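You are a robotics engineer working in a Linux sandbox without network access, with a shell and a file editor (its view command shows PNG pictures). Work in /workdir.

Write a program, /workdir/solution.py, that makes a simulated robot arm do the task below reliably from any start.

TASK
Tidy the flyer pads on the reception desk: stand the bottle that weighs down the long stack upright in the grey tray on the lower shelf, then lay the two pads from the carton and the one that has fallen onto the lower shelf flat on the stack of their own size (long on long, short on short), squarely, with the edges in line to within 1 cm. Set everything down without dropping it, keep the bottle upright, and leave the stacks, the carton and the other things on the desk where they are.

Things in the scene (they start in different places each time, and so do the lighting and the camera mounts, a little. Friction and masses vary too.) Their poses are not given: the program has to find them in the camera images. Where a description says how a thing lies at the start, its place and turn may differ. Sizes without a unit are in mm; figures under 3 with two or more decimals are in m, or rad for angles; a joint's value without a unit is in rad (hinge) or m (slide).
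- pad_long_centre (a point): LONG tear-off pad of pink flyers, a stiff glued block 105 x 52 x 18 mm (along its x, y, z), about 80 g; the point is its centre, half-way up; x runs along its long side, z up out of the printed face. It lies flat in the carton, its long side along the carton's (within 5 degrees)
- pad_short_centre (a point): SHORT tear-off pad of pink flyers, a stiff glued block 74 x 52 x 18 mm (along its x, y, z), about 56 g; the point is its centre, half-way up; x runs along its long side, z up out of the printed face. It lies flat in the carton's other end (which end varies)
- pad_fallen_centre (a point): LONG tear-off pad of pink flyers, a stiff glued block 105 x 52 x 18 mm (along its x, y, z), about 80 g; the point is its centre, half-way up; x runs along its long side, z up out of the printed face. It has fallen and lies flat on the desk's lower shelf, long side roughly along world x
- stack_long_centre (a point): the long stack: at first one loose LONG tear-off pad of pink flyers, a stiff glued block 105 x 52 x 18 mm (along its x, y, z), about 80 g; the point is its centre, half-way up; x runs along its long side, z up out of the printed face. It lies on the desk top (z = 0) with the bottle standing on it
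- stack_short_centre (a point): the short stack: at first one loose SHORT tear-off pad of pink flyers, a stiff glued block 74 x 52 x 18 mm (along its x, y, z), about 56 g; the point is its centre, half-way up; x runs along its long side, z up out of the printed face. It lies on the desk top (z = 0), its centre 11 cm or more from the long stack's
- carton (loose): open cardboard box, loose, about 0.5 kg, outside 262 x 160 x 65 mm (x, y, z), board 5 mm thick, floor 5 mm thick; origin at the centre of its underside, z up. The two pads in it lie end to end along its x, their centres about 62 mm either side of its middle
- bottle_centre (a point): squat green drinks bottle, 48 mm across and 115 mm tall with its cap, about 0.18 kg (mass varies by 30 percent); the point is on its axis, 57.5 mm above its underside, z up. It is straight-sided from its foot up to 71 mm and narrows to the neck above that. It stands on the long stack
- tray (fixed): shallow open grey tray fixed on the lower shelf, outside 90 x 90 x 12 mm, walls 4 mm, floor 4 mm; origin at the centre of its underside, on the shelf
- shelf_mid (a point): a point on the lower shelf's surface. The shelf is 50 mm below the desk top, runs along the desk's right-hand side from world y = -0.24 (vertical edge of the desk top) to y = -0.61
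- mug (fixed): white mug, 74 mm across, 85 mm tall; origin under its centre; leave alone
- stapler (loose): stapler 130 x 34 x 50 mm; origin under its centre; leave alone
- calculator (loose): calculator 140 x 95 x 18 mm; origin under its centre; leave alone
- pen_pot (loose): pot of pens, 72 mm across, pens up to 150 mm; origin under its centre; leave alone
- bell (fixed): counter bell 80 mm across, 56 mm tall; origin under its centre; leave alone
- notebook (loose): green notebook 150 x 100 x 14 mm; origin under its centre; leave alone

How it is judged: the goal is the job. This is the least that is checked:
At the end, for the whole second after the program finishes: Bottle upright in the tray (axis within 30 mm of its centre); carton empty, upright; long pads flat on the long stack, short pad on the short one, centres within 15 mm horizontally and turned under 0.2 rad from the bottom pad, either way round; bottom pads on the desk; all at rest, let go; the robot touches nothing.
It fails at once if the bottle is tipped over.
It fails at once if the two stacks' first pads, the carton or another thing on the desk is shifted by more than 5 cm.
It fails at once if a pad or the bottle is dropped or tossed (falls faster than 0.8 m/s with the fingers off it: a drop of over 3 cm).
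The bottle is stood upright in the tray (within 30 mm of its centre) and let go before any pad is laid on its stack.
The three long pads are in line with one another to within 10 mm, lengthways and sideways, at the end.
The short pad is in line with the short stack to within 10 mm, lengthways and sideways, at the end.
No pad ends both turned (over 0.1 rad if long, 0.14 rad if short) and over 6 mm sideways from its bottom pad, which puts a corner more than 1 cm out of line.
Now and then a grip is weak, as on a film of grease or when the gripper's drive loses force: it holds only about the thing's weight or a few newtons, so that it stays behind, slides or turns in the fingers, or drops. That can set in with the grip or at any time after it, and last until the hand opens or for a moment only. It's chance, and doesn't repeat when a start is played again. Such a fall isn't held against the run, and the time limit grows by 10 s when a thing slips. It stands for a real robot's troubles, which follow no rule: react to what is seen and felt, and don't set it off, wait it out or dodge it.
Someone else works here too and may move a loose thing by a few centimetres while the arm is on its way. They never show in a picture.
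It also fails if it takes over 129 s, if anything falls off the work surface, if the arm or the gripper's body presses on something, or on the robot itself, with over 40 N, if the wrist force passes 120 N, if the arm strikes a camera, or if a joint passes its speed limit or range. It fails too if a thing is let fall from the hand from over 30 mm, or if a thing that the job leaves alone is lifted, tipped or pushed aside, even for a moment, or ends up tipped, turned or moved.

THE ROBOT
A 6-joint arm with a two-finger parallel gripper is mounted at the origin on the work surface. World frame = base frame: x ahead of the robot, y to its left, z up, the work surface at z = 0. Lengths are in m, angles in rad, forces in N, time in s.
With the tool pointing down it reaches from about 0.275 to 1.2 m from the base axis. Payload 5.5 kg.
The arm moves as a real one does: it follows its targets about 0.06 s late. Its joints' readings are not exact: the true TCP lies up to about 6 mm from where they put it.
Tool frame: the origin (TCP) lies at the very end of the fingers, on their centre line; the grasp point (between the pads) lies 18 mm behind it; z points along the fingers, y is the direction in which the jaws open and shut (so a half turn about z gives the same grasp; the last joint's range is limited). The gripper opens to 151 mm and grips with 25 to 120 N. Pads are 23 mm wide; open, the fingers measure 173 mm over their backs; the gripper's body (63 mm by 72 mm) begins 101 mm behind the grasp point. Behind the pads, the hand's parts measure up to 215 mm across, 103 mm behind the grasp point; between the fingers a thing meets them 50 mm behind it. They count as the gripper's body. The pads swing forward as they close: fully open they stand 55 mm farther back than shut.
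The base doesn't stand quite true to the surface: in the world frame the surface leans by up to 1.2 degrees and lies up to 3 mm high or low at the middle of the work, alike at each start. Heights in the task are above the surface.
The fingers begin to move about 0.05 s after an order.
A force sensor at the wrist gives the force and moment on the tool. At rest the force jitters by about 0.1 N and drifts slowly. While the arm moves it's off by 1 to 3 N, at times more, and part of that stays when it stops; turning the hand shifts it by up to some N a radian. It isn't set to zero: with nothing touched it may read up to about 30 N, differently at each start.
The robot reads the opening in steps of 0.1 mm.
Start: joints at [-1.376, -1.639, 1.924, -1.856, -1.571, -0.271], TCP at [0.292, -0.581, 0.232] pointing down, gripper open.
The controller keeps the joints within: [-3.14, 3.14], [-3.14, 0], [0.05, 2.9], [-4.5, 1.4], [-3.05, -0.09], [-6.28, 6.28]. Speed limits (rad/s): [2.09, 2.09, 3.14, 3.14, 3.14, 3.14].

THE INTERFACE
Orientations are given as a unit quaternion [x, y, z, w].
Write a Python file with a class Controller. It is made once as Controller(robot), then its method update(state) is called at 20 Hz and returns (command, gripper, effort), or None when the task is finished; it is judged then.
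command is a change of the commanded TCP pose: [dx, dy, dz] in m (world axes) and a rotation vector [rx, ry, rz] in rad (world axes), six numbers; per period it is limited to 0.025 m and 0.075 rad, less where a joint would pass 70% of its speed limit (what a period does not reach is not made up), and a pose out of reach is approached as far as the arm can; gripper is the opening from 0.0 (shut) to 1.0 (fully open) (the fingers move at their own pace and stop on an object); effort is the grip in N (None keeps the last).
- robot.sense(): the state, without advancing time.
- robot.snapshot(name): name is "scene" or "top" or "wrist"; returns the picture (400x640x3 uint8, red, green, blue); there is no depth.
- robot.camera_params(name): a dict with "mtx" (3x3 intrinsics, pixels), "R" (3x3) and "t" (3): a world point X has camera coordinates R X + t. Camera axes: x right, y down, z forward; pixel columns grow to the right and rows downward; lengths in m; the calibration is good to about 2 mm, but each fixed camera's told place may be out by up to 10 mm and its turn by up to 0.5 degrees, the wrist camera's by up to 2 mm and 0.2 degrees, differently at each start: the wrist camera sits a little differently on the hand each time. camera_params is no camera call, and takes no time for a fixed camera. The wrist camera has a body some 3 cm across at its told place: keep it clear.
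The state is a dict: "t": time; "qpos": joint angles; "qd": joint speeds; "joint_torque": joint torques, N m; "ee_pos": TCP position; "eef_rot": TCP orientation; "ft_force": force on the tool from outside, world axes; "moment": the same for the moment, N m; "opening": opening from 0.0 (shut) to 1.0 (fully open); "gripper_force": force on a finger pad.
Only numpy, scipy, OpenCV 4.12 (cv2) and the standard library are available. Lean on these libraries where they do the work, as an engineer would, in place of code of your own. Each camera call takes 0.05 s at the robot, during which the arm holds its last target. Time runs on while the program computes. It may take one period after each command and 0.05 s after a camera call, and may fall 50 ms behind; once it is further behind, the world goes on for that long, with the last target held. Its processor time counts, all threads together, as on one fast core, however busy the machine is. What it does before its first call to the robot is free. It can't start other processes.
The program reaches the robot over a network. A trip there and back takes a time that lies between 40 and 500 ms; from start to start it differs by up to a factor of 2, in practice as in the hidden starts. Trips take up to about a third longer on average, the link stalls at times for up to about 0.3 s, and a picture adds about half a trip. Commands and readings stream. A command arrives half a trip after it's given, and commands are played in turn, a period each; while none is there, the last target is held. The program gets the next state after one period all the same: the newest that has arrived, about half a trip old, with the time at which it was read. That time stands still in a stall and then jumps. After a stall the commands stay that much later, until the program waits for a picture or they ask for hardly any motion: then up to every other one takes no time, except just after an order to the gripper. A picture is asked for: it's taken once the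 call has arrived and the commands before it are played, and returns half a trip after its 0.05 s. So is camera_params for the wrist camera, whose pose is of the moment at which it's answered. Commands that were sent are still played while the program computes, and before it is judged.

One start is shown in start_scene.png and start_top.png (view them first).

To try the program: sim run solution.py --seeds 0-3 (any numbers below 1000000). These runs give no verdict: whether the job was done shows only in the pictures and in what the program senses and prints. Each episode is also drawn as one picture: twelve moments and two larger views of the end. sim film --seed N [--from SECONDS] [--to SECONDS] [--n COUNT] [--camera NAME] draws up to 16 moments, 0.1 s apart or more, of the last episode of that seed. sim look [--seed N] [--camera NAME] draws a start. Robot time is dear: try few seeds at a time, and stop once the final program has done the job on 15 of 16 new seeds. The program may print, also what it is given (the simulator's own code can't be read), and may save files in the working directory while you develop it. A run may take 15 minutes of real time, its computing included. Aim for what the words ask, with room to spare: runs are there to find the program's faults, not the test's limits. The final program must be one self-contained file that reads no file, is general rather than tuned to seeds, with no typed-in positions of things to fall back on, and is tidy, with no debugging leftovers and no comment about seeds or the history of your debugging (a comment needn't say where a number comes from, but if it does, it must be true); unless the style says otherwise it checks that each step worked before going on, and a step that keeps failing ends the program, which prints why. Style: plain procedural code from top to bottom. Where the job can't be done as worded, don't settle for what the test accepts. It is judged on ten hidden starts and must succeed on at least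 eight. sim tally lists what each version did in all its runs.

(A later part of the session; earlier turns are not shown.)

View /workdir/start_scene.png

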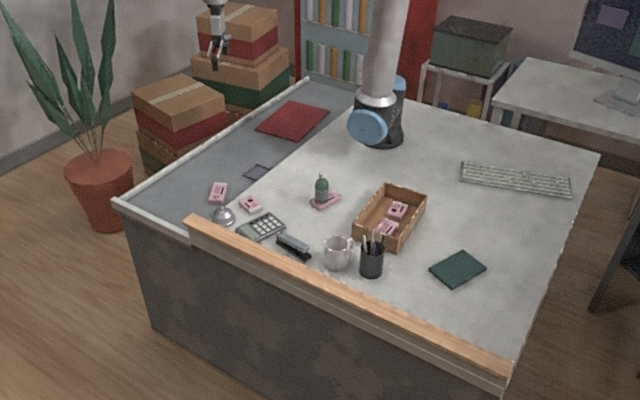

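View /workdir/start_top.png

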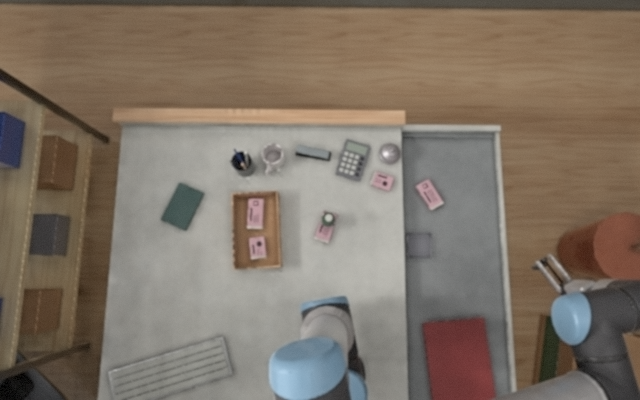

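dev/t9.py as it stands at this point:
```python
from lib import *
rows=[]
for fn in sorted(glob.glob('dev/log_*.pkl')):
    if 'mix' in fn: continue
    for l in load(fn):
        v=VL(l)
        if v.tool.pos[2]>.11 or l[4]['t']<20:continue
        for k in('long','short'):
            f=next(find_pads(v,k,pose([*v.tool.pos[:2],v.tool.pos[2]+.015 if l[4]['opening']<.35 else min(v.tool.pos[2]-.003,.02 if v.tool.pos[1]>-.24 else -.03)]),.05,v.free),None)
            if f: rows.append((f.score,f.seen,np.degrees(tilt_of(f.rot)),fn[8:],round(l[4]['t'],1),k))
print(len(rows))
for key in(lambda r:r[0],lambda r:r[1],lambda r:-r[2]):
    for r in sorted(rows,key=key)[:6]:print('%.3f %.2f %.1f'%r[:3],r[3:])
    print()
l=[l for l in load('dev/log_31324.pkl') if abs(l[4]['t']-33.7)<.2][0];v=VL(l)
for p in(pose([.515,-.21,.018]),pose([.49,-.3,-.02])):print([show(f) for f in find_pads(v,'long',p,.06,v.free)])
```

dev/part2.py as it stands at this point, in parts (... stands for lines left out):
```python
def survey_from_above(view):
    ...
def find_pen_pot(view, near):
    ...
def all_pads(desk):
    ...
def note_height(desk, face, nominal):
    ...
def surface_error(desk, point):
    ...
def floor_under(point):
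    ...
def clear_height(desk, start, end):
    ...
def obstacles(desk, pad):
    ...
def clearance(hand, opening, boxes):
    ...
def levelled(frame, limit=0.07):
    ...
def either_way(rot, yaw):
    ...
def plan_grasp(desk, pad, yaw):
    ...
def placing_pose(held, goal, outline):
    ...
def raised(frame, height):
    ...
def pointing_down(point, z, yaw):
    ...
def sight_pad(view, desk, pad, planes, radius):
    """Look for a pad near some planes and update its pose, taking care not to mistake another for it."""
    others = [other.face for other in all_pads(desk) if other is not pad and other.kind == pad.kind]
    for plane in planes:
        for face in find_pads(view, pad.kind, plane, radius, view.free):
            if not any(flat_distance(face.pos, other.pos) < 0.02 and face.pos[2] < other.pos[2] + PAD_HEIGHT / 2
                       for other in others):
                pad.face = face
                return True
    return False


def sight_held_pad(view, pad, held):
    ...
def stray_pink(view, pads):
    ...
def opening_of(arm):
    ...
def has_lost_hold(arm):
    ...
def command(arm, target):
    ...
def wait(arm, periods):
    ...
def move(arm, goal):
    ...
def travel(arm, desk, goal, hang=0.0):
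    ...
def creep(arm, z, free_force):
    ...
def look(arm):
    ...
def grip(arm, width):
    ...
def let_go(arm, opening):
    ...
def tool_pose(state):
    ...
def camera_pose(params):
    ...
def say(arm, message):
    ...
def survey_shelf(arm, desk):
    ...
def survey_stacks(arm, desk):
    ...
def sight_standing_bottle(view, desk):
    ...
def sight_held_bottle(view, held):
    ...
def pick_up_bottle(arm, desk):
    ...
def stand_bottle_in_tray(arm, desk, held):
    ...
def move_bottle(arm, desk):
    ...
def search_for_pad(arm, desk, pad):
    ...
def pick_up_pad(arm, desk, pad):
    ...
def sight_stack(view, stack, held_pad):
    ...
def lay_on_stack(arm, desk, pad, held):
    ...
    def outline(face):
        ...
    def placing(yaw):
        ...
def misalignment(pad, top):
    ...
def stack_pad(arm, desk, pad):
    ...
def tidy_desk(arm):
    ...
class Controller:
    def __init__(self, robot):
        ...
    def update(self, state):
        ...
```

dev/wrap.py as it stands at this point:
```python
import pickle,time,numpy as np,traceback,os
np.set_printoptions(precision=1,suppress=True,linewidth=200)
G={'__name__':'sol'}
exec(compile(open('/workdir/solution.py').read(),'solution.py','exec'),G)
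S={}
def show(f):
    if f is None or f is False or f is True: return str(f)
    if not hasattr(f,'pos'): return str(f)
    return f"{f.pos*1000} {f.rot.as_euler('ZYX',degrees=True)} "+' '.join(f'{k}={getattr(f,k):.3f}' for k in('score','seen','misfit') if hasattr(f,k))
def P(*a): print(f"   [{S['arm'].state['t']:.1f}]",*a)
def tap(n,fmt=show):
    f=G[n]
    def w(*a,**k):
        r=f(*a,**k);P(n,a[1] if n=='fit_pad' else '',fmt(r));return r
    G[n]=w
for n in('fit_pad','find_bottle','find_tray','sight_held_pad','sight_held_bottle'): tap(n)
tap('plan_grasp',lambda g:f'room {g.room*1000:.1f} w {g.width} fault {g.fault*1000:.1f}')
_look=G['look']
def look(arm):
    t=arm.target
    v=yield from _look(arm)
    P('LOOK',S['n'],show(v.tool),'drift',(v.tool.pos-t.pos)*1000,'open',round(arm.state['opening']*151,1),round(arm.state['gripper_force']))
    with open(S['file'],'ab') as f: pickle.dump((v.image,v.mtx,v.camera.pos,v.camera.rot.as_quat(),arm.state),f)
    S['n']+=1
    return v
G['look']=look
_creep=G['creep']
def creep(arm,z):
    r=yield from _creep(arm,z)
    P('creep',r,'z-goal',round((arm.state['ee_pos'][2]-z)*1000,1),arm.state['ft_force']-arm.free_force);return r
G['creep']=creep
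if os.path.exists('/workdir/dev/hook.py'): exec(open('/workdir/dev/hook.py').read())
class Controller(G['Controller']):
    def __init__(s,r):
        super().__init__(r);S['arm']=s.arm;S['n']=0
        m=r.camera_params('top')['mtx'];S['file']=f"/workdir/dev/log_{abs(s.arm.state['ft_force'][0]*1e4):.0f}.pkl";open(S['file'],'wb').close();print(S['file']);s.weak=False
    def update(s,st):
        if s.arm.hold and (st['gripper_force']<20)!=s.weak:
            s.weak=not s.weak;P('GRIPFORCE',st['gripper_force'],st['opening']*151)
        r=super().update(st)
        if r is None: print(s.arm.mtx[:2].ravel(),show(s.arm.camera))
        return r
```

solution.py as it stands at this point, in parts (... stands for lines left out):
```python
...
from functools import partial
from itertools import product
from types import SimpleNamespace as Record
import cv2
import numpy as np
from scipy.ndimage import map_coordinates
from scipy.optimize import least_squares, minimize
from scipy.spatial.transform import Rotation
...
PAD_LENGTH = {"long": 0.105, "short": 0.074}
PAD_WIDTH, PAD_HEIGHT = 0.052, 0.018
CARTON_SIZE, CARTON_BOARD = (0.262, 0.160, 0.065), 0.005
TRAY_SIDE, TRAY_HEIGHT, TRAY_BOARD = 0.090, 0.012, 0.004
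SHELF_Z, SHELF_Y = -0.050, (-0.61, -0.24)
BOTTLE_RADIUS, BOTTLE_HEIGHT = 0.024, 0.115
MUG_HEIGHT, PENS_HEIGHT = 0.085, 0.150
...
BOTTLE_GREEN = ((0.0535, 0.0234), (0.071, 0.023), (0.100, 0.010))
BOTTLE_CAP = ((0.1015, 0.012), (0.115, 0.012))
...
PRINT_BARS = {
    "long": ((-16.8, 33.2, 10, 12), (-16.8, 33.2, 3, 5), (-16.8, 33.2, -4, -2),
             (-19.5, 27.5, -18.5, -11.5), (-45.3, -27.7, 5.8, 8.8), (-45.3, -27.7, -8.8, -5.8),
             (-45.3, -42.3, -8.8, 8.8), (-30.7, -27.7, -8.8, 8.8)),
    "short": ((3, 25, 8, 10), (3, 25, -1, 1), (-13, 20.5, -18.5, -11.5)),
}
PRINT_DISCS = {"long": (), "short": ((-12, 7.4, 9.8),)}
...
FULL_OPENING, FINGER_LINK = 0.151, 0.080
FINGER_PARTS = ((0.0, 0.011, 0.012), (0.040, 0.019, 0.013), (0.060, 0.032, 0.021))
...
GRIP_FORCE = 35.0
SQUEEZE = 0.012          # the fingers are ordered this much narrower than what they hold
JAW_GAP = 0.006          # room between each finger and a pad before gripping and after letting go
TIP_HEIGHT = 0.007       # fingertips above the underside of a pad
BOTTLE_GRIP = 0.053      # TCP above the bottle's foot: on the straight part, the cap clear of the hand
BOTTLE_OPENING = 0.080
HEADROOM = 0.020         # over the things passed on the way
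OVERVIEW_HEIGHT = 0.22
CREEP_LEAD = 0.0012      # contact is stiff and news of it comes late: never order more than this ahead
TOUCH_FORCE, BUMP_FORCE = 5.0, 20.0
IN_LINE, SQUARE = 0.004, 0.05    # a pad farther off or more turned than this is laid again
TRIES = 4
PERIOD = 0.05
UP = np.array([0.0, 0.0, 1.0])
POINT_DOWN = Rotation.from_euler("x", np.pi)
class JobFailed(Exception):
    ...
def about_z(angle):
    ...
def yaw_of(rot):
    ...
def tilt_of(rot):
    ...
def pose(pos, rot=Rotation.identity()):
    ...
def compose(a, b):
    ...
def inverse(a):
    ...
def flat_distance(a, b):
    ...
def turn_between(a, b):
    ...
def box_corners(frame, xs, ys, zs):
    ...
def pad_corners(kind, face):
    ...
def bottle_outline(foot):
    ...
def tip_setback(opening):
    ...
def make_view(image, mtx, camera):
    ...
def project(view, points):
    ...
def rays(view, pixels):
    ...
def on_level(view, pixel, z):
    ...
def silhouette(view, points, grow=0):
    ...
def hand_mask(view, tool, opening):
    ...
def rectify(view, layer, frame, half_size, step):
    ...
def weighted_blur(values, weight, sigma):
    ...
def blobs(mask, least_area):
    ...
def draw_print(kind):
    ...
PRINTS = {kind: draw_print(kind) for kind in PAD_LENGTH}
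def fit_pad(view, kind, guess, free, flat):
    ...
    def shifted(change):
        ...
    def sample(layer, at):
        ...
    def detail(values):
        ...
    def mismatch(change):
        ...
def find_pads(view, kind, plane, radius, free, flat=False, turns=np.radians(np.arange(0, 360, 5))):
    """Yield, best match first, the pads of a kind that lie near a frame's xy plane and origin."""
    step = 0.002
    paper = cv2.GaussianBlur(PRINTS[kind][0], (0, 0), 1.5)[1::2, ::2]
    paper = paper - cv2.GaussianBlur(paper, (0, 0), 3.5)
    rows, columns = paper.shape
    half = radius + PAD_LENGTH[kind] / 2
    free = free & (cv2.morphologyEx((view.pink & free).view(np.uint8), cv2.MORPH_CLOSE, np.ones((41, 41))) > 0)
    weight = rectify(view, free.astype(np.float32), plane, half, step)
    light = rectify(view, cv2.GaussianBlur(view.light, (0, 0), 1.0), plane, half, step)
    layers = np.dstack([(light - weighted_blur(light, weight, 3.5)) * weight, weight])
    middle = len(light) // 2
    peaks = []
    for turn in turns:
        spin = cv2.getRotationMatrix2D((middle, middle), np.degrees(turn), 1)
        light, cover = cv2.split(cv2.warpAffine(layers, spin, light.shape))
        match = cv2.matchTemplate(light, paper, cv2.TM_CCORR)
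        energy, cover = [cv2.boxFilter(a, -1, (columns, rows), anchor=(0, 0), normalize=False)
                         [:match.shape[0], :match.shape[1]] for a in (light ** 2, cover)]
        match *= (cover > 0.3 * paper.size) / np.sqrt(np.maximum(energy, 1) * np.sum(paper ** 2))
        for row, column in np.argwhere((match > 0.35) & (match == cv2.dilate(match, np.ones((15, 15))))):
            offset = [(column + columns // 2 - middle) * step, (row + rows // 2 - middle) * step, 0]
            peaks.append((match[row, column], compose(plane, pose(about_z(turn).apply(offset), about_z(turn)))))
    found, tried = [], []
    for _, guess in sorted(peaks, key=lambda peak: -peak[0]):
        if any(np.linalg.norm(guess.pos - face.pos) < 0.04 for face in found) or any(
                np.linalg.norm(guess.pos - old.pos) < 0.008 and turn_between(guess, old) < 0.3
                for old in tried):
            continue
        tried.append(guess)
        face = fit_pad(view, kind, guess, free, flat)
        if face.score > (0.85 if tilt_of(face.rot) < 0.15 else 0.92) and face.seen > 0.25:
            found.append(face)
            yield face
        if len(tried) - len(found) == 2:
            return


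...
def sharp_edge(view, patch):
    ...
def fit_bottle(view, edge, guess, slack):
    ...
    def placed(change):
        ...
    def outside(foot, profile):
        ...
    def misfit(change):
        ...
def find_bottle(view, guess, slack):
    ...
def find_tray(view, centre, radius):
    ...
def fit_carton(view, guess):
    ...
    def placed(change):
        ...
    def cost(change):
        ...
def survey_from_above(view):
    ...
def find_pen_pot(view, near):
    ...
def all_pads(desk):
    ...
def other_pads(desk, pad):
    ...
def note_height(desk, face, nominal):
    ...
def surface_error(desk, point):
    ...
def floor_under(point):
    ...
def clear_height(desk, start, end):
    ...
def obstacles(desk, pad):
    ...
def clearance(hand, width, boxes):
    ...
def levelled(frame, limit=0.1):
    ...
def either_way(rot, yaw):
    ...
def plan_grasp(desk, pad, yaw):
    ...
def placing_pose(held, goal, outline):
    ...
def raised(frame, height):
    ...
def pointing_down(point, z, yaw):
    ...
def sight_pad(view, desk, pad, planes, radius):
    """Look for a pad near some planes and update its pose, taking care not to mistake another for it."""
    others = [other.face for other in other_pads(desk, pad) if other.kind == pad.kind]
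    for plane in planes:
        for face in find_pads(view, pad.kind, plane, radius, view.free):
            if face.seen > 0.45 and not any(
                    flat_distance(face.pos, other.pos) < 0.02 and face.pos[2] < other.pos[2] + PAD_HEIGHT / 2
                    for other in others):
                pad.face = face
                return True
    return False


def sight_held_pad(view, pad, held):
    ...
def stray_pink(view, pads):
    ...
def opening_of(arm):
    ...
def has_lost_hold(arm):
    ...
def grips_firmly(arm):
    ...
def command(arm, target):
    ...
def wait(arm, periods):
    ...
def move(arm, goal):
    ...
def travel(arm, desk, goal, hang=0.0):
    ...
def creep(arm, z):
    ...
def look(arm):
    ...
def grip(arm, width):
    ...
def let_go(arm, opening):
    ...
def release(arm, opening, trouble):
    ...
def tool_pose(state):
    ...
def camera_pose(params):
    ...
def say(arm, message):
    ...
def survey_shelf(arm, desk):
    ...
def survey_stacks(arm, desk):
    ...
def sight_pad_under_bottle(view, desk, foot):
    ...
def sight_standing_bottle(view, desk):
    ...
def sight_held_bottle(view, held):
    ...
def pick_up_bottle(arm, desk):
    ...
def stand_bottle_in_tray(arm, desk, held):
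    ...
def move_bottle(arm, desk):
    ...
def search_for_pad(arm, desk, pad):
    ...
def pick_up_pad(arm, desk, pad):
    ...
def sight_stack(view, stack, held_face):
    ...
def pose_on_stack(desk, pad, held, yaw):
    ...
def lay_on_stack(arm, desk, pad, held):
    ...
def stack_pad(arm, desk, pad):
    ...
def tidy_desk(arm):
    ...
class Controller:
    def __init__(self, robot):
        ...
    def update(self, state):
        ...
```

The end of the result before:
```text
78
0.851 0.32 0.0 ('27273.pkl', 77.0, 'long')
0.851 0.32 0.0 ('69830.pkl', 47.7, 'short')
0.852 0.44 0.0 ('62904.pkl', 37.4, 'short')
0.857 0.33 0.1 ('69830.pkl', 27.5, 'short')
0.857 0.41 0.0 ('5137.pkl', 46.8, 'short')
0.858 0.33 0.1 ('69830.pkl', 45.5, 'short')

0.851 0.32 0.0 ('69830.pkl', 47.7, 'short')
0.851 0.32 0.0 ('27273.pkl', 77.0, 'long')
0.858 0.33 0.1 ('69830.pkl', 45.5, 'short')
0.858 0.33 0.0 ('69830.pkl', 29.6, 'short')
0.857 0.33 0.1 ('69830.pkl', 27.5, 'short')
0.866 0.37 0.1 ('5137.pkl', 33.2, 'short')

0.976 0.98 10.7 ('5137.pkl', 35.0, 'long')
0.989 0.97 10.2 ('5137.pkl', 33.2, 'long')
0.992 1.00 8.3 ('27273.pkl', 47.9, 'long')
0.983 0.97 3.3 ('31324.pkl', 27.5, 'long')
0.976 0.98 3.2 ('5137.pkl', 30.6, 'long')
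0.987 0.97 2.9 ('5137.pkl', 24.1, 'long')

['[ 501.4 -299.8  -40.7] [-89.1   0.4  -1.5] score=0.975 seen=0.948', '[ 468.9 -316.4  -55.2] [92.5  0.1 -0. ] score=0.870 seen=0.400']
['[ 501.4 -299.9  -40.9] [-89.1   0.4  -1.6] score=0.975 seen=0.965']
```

```bash
cd /workdir; python3 - <<'E'
exec(open('/workdir/dev/ed.py').read())
rep("    free = free & (cv2.morphologyEx((view.pink & free).view(np.uint8), cv2.MORPH_CLOSE, np.ones((41, 41))) > 0)\n    weight = rectify(view, free.astype",
    "    padlike = free & (cv2.morphologyEx((view.pink & free).view(np.uint8), cv2.MORPH_CLOSE, np.ones((41, 41))) > 0)\n    weight = rectify(view, padlike.astype")
rep("face = fit_pad(view, kind, guess, free, flat)","face = fit_pad(view, kind, guess, padlike, flat)")
rep("        if face.score > (0.85 if tilt_of(face.rot) < 0.15 else 0.92) and face.seen > 0.25:",
"""        foreign = rectify(view, (free & ~padlike).view(np.uint8), face, (PAD_LENGTH[kind] * 0.45, 0.023), step).mean()
        least_score = 0.85 if face.seen > 0.7 and tilt_of(face.rot) < 0.15 else 0.92
        if face.score > least_score and face.seen > 0.25 and foreign < 0.25:""")
rep('''            if face.seen > 0.45 and not any(
                    flat_distance(face.pos, other.pos) < 0.02 and face.pos[2] < other.pos[2] + PAD_HEIGHT / 2
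                    for other in others):''','''            if not any(flat_distance(face.pos, other.pos) < 0.02 and face.pos[2] < other.pos[2] + PAD_HEIGHT / 2
                       for other in others):''')
save()
E
python3 dev/t9.py
cat > dev/hook.py <<'E'
_cmd=G['command'];H=dict(n=0,was=False,k=0,left=0,fired=False)
PLANS=[{2:'mid',4:'loose',5:'loose'},{1:'tray',3:'loose'},{2:'ends',3:'slide',4:'slide'},{1:'slide',3:'view'}]
def plan(): return PLANS[{'31324':0,'53166':1,'5137':2,'27273':3}.get(S['file'].split('_')[1][:-4],2)]
_cl=G['clearance'];_pg=G['plan_grasp']
G['clearance']=lambda h,w,b: -0.02 if plan().get(H['n']+1)=='ends' and w<.06 else _cl(h,w,b)
def plan_grasp(d,p,y):
    g=_pg(d,p,y)
    if plan().get(H['n']+1)=='loose':
        off=G['pose']([.014*(-1)**H['n'],0,0]);g.hand=G['compose'](g.hand,off);g.in_pad=G['compose'](g.in_pad,off)
    return g
G['plan_grasp']=plan_grasp
def command(arm,target):
    held=arm.hold is not None
    if held and not H['was']: H.update(n=H['n']+1,p0=arm.target.pos.copy(),fired=False,still=0,top=0)
    H['was']=held
    if held and not H['fired']:
        d=np.linalg.norm((target.pos-H['p0'])[:2]);m=plan().get(H['n']);dz=target.pos[2]-arm.target.pos[2]
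        H['still']=H['still']+1 if d>.05 and np.linalg.norm(target.pos-arm.target.pos)<1e-9 else 0
        if (m in('mid','loose','slide') and d>.13) or (m=='view' and H['still']==1) or (m=='tray' and d>.05 and dz<-1e-3 and target.pos[2]<.09):
            H.update(fired=True,left=4 if m not in('loose','slide') else 3 if m=='loose' else 1,w={'loose':.0001,'slide':.0004}.get(m,.003));P('INJECT',m,target.pos*1000)
    for a,g,e in _cmd(arm,target):
        if H['left']>0: H['left']-=1;g=((arm.hold or .05)+H['w'])/.151
        yield a,g,e
G['command']=command
E
sim run dev/wrap.py --seeds 2,5,12,24 > dev/o4.txt; grep -vE "LOOK|fit_pad|plan_grasp|find_|creep None|387.5|printed" dev/o4.txt
```

```text
68
0.942 0.93 2.2 ('69830.pkl', 63.3, 'short')
0.943 0.93 1.5 ('69830.pkl', 65.5, 'short')
0.958 0.93 0.6 ('69830.pkl', 47.7, 'long')
0.960 0.93 0.6 ('69830.pkl', 45.5, 'long')
0.963 0.94 2.1 ('69830.pkl', 27.5, 'long')
0.964 0.94 1.7 ('69830.pkl', 29.6, 'long')

0.988 0.85 1.3 ('27273.pkl', 60.7, 'long')
0.981 0.89 1.0 ('27273.pkl', 82.1, 'short')
0.990 0.90 1.7 ('27273.pkl', 33.2, 'long')
0.990 0.91 2.4 ('27273.pkl', 31.1, 'long')
0.985 0.92 0.8 ('62904.pkl', 46.1, 'long')
0.987 0.92 1.3 ('62904.pkl', 48.5, 'long')

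0.976 0.98 10.7 ('5137.pkl', 35.0, 'long')
0.989 0.97 10.2 ('5137.pkl', 33.2, 'long')
0.992 1.00 8.3 ('27273.pkl', 47.9, 'long')
0.983 0.97 3.3 ('31324.pkl', 27.5, 'long')
0.976 0.98 3.2 ('5137.pkl', 30.6, 'long')
0.987 0.97 2.9 ('5137.pkl', 24.1, 'long')

['[ 501.4 -299.8  -40.7] [-89.1   0.4  -1.5] score=0.975 seen=0.948']
['[ 501.4 -299.9  -40.9] [-89.1   0.4  -1.6] score=0.975 seen=0.965']
seed 2: ran (71.13 s, 3.25 s of it while the program computed)
  peaks (forces smoothed over 0.04 s; joint_speed as a share of its limit): {'wrist_N': 20.67, 'joint_speed': 0.51}; upsets: ['pad_fallen was moved 19 mm at 16.3 s']
    /workdir/dev/log_5137.pkl
       [12.4] sight_held_bottle  [ 0.7 -0.9 52.2] [   0.     0.3 -179.6] 
       [16.8] sight_held_bottle  [-0.  -0.1 51.9] [  0.   -0.2 179.9] 
       [21.6] creep touch z-goal 8.0 [-1.5  1.3  9.3]
      23.1 s  the bottle stands in the tray, 1 mm off its centre
       [34.2] sight_held_pad  [ -0.2  -0.9 -30.2] [ 89.7   1.2 179.4] 
       [36.4] sight_held_pad  [  0.1  -0.8 -30.6] [ 90.    0.5 179.7] 
       [39.1] creep touch z-goal 5.7 [-2.8 -0.3  6.5]
      40.5 s  the fallen pad lies 0.4 mm along, -0.6 mm across and 0.003 rad turned from the one below
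       [47.6] INJECT slide [442.6 204.5 109.1]
       [47.9] GRIPFORCE 3.2946760207414627 51.83365384615386
       [48.0] GRIPFORCE 36.7956268787384 50.046286472148545
       [49.0] sight_held_pad  [  0.1  -0.6 -11.7] [   0.1   -0.8 -179.4] 
       [51.1] sight_held_pad  [  0.1  -0.6 -11.7] [   0.1   -0.9 -179. ] 
       [54.2] creep touch z-goal 4.4 [-3.9  0.7 10.5]
      55.6 s  the carton's long pad lies -0.6 mm along, -0.2 mm across and -0.001 rad turned from the one below
       [61.5] INJECT slide [556.8 140.1 108.9]
       [61.8] GRIPFORCE 0.15612373827025294 52.19112732095491
       [61.8] GRIPFORCE 37.620956897735596 50.046286472148545
       [63.2] sight_held_pad  [ -0.2  -0.4 -11.5] [  -0.4   -1.  -177.7] 
       [65.2] sight_held_pad  [ -0.7  -0.3 -10.7] [  -0.4   -1.8 -179.5] 
       [67.8] creep touch z-goal 6.1 [-3.6  1.2 12.2]
      69.2 s  the carton's short pad lies 0.2 mm along, 0.2 mm across and -0.002 rad turned from the one below
      69.6 s  done
seed 5: ran (86.42 s, 3.55 s of it while the program computed)
  peaks (forces smoothed over 0.04 s; joint_speed as a share of its limit): {'wrist_N': 18.32, 'joint_speed': 0.62}
    /workdir/dev/log_31324.pkl
       [12.7] sight_held_bottle  [-0.1 -0.2 54.2] [ -0.    0.2 180. ] 
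       [15.9] sight_held_bottle  [-1.3 -0.5 54.7] [  -0.    -0.3 -179.8] 
       [19.5] creep touch z-goal 13.6 [-1.2  0.8  9.5]
      21.2 s  the bottle stands in the tray, 1 mm off its centre
       [27.0] INJECT mid [ 511.1 -236.9  108.3]
       [27.3] GRIPFORCE 0.0 54.33596816976128
      28.0 s  trouble with the fallen pad: lost
       [36.4] GRIPFORCE 35.958682894706726 50.403759946949606
       [38.9] sight_held_pad  [-25.7  -0.5 -13.8] [179.9  -0.4 178.1] 
       [41.0] sight_held_pad  [-25.7  -0.5 -13.9] [179.9  -0.5 178.1] 
       [45.0] creep touch z-goal 3.8 [-4.   2.5 15.7]
      46.6 s  the fallen pad lies 0.4 mm along, -0.3 mm across and 0.004 rad turned from the one below
       [53.6] INJECT loose [514.3  73.6 108.6]
       [53.9] GRIPFORCE 1.9550542160868645 51.95281167108754
      54.3 s  trouble with the carton's long pad: lost
       [59.4] GRIPFORCE 35.92286452469125 50.403759946949606
       [60.8] INJECT loose [ 530.4 -110.6  107.7]
       [61.2] GRIPFORCE 7.31672041118145 51.71449602122017
       [61.3] GRIPFORCE 37.81023859977722 50.16544429708224
       [62.0] sight_held_pad  [-15.   -0.7  -6.4] [   0.1   22.1 -179.2] 
       [64.2] sight_held_pad  [-15.4  -0.6  -5.7] [   0.2   22.  -179.5] 
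       [67.8] creep touch z-goal 4.7 [-2.4  1.6  7.9]
      69.4 s  the carton's long pad lies -0.2 mm along, 0.6 mm across and 0.001 rad turned from the one below
       [77.2] sight_held_pad  [ -0.1  -0.4 -15. ] [  -0.2   -0.4 -179.7] 
       [79.3] sight_held_pad  [ -0.2  -0.3 -14.9] [  -0.2   -0.5 -179.8] 
       [82.8] creep touch z-goal 4.7 [-2.   0.1  6.6]
      84.4 s  the carton's short pad lies -0.4 mm along, -0.2 mm across and -0.008 rad turned from the one below
      84.8 s  done
seed 12: ran (62.23 s, 2.99 s of it while the program computed)
  peaks (forces smoothed over 0.04 s; joint_speed as a share of its limit): {'wrist_N': 37.05, 'joint_speed': 0.51}
    /workdir/dev/log_53166.pkl
       [11.3] sight_held_bottle  [ 1.  -0.8 51.9] [   0.     0.4 -180. ] 
       [13.5] INJECT tray [ 503.  -313.9   79.7]
       [13.8] GRIPFORCE 0.0 50.76123342175067
       [14.5] sight_held_bottle  [-4.2 -3.1 62.3] [  -0.    -2.9 -179. ] 
      14.5 s  trouble with the bottle: lost
      16.1 s  the bottle stands in the tray, 4 mm off its centre
       [19.9] GRIPFORCE 35.65932869911194 50.284602122015926
       [23.0] sight_held_pad  [  0.4  -1.3 -15.9] [-180.    0.  179.] 
       [25.3] sight_held_pad  [ -0.   -1.3 -15. ] [-180.     0.5  179. ] 
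       [28.5] creep touch z-goal 3.9 [-3.6  2.2 12.5]
      29.9 s  the fallen pad lies 0.0 mm along, -0.1 mm across and -0.000 rad turned from the one below
       [36.3] INJECT loose [404.2 127.3 109.4]
       [36.8] GRIPFORCE 7.323081940412521 51.71449602122017
       [36.9] GRIPFORCE 20.450240671634674 50.88039124668436
       [38.4] sight_held_pad  [-15.3  -1.4  -4. ] [-179.8  -23.4 -179.7] 
       [40.4] sight_held_pad  [-14.8  -1.4  -4.4] [-179.8  -24.2  180. ] 
       [44.0] creep touch z-goal 3.3 [-1.2  2.   7.3]
      45.4 s  the carton's long pad lies -0.5 mm along, 0.4 mm across and 0.002 rad turned from the one below
       [54.2] sight_held_pad  [  0.5  -1.5 -16.2] [179.5  -1.1 178. ] 
       [56.2] sight_held_pad  [  0.5  -1.5 -16. ] [179.4  -0.8 177.9] 
       [58.9] creep touch z-goal 5.5 [-5.2  1.4 14.1]
      60.2 s  the carton's short pad lies -0.5 mm along, -0.0 mm across and -0.003 rad turned from the one below
      60.7 s  done
seed 24: ran (74.47 s, 3.4 s of it while the program computed)
  peaks (forces smoothed over 0.04 s; joint_speed as a share of its limit): {'wrist_N': 24.51, 'joint_speed': 0.6}; upsets: ['pad_fallen was moved 35 mm at 3.3 s']
    /workdir/dev/log_27273.pkl
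       [12.1] sight_held_bottle  [-0.  -2.4 54.2] [  -0.     0.2 -180. ] 
       [13.4] INJECT slide [ 575.3 -254.   158. ]
       [13.8] GRIPFORCE 0.0014992499154686811 48.37807692307693
       [13.8] GRIPFORCE 39.78188604622119 44.44586870026526
       [15.3] sight_held_bottle  [-0.2 -1.6 63.9] [ -0.    0.3 179.1] 
      15.3 s  the bottle has slipped in the fingers
       [17.6] creep touch z-goal 15.7 [-1.3  1.8 10.7]
      19.1 s  the bottle stands in the tray, 2 mm off its centre
       [26.9] sight_held_pad  [  0.1  -2.7 -14.9] [179.9  -0.4 177.7] 
       [29.1] sight_held_pad  [ -0.   -2.7 -14.8] [179.9  -0.1 178.4] 
       [32.4] creep touch z-goal 4.4 [-1.9 -0.   6.3]
      33.8 s  the fallen pad lies -0.2 mm along, -0.2 mm across and 0.004 rad turned from the one below
       [43.2] INJECT view [ 539.4 -189.5  108.5]
       [43.8] sight_held_pad  None
       [43.8] GRIPFORCE 0.0 55.05091511936341
      44.6 s  trouble with the carton's long pad: lost
       [48.6] GRIPFORCE 35.77677547931671 50.403759946949606
       [50.6] sight_held_pad  [  0.1  -2.7 -14.9] [  -0.     1.1 -179.2] 
       [52.6] sight_held_pad  [  0.2  -2.7 -14.9] [   0.     0.8 -179.6] 
       [56.3] creep touch z-goal 3.0 [-3.7  1.9 10.2]
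      57.8 s  the carton's long pad lies -0.1 mm along, 0.0 mm across and -0.002 rad turned from the one below
       [66.5] sight_held_pad  [  1.   -2.6 -17.3] [  -0.5   -1.  -179.4] 
       [68.6] sight_held_pad  [  1.   -2.6 -17.2] [  -0.5   -1.  -179.2] 
       [71.0] creep touch z-goal 6.9 [-1.8  0.5  5.1]
      72.5 s  the carton's short pad lies 0.8 mm along, -0.2 mm across and 0.000 rad turned from the one below
      72.9 s  done
seed 2 drawn, picture: /workdir/pics/film_23_2.png
seed 5 drawn, picture: /workdir/pics/film_23_5.png
seed 12 drawn, picture: /workdir/pics/film_23_12.png
seed 24 drawn, picture: /workdir/pics/film_23_24.png
4 run
```

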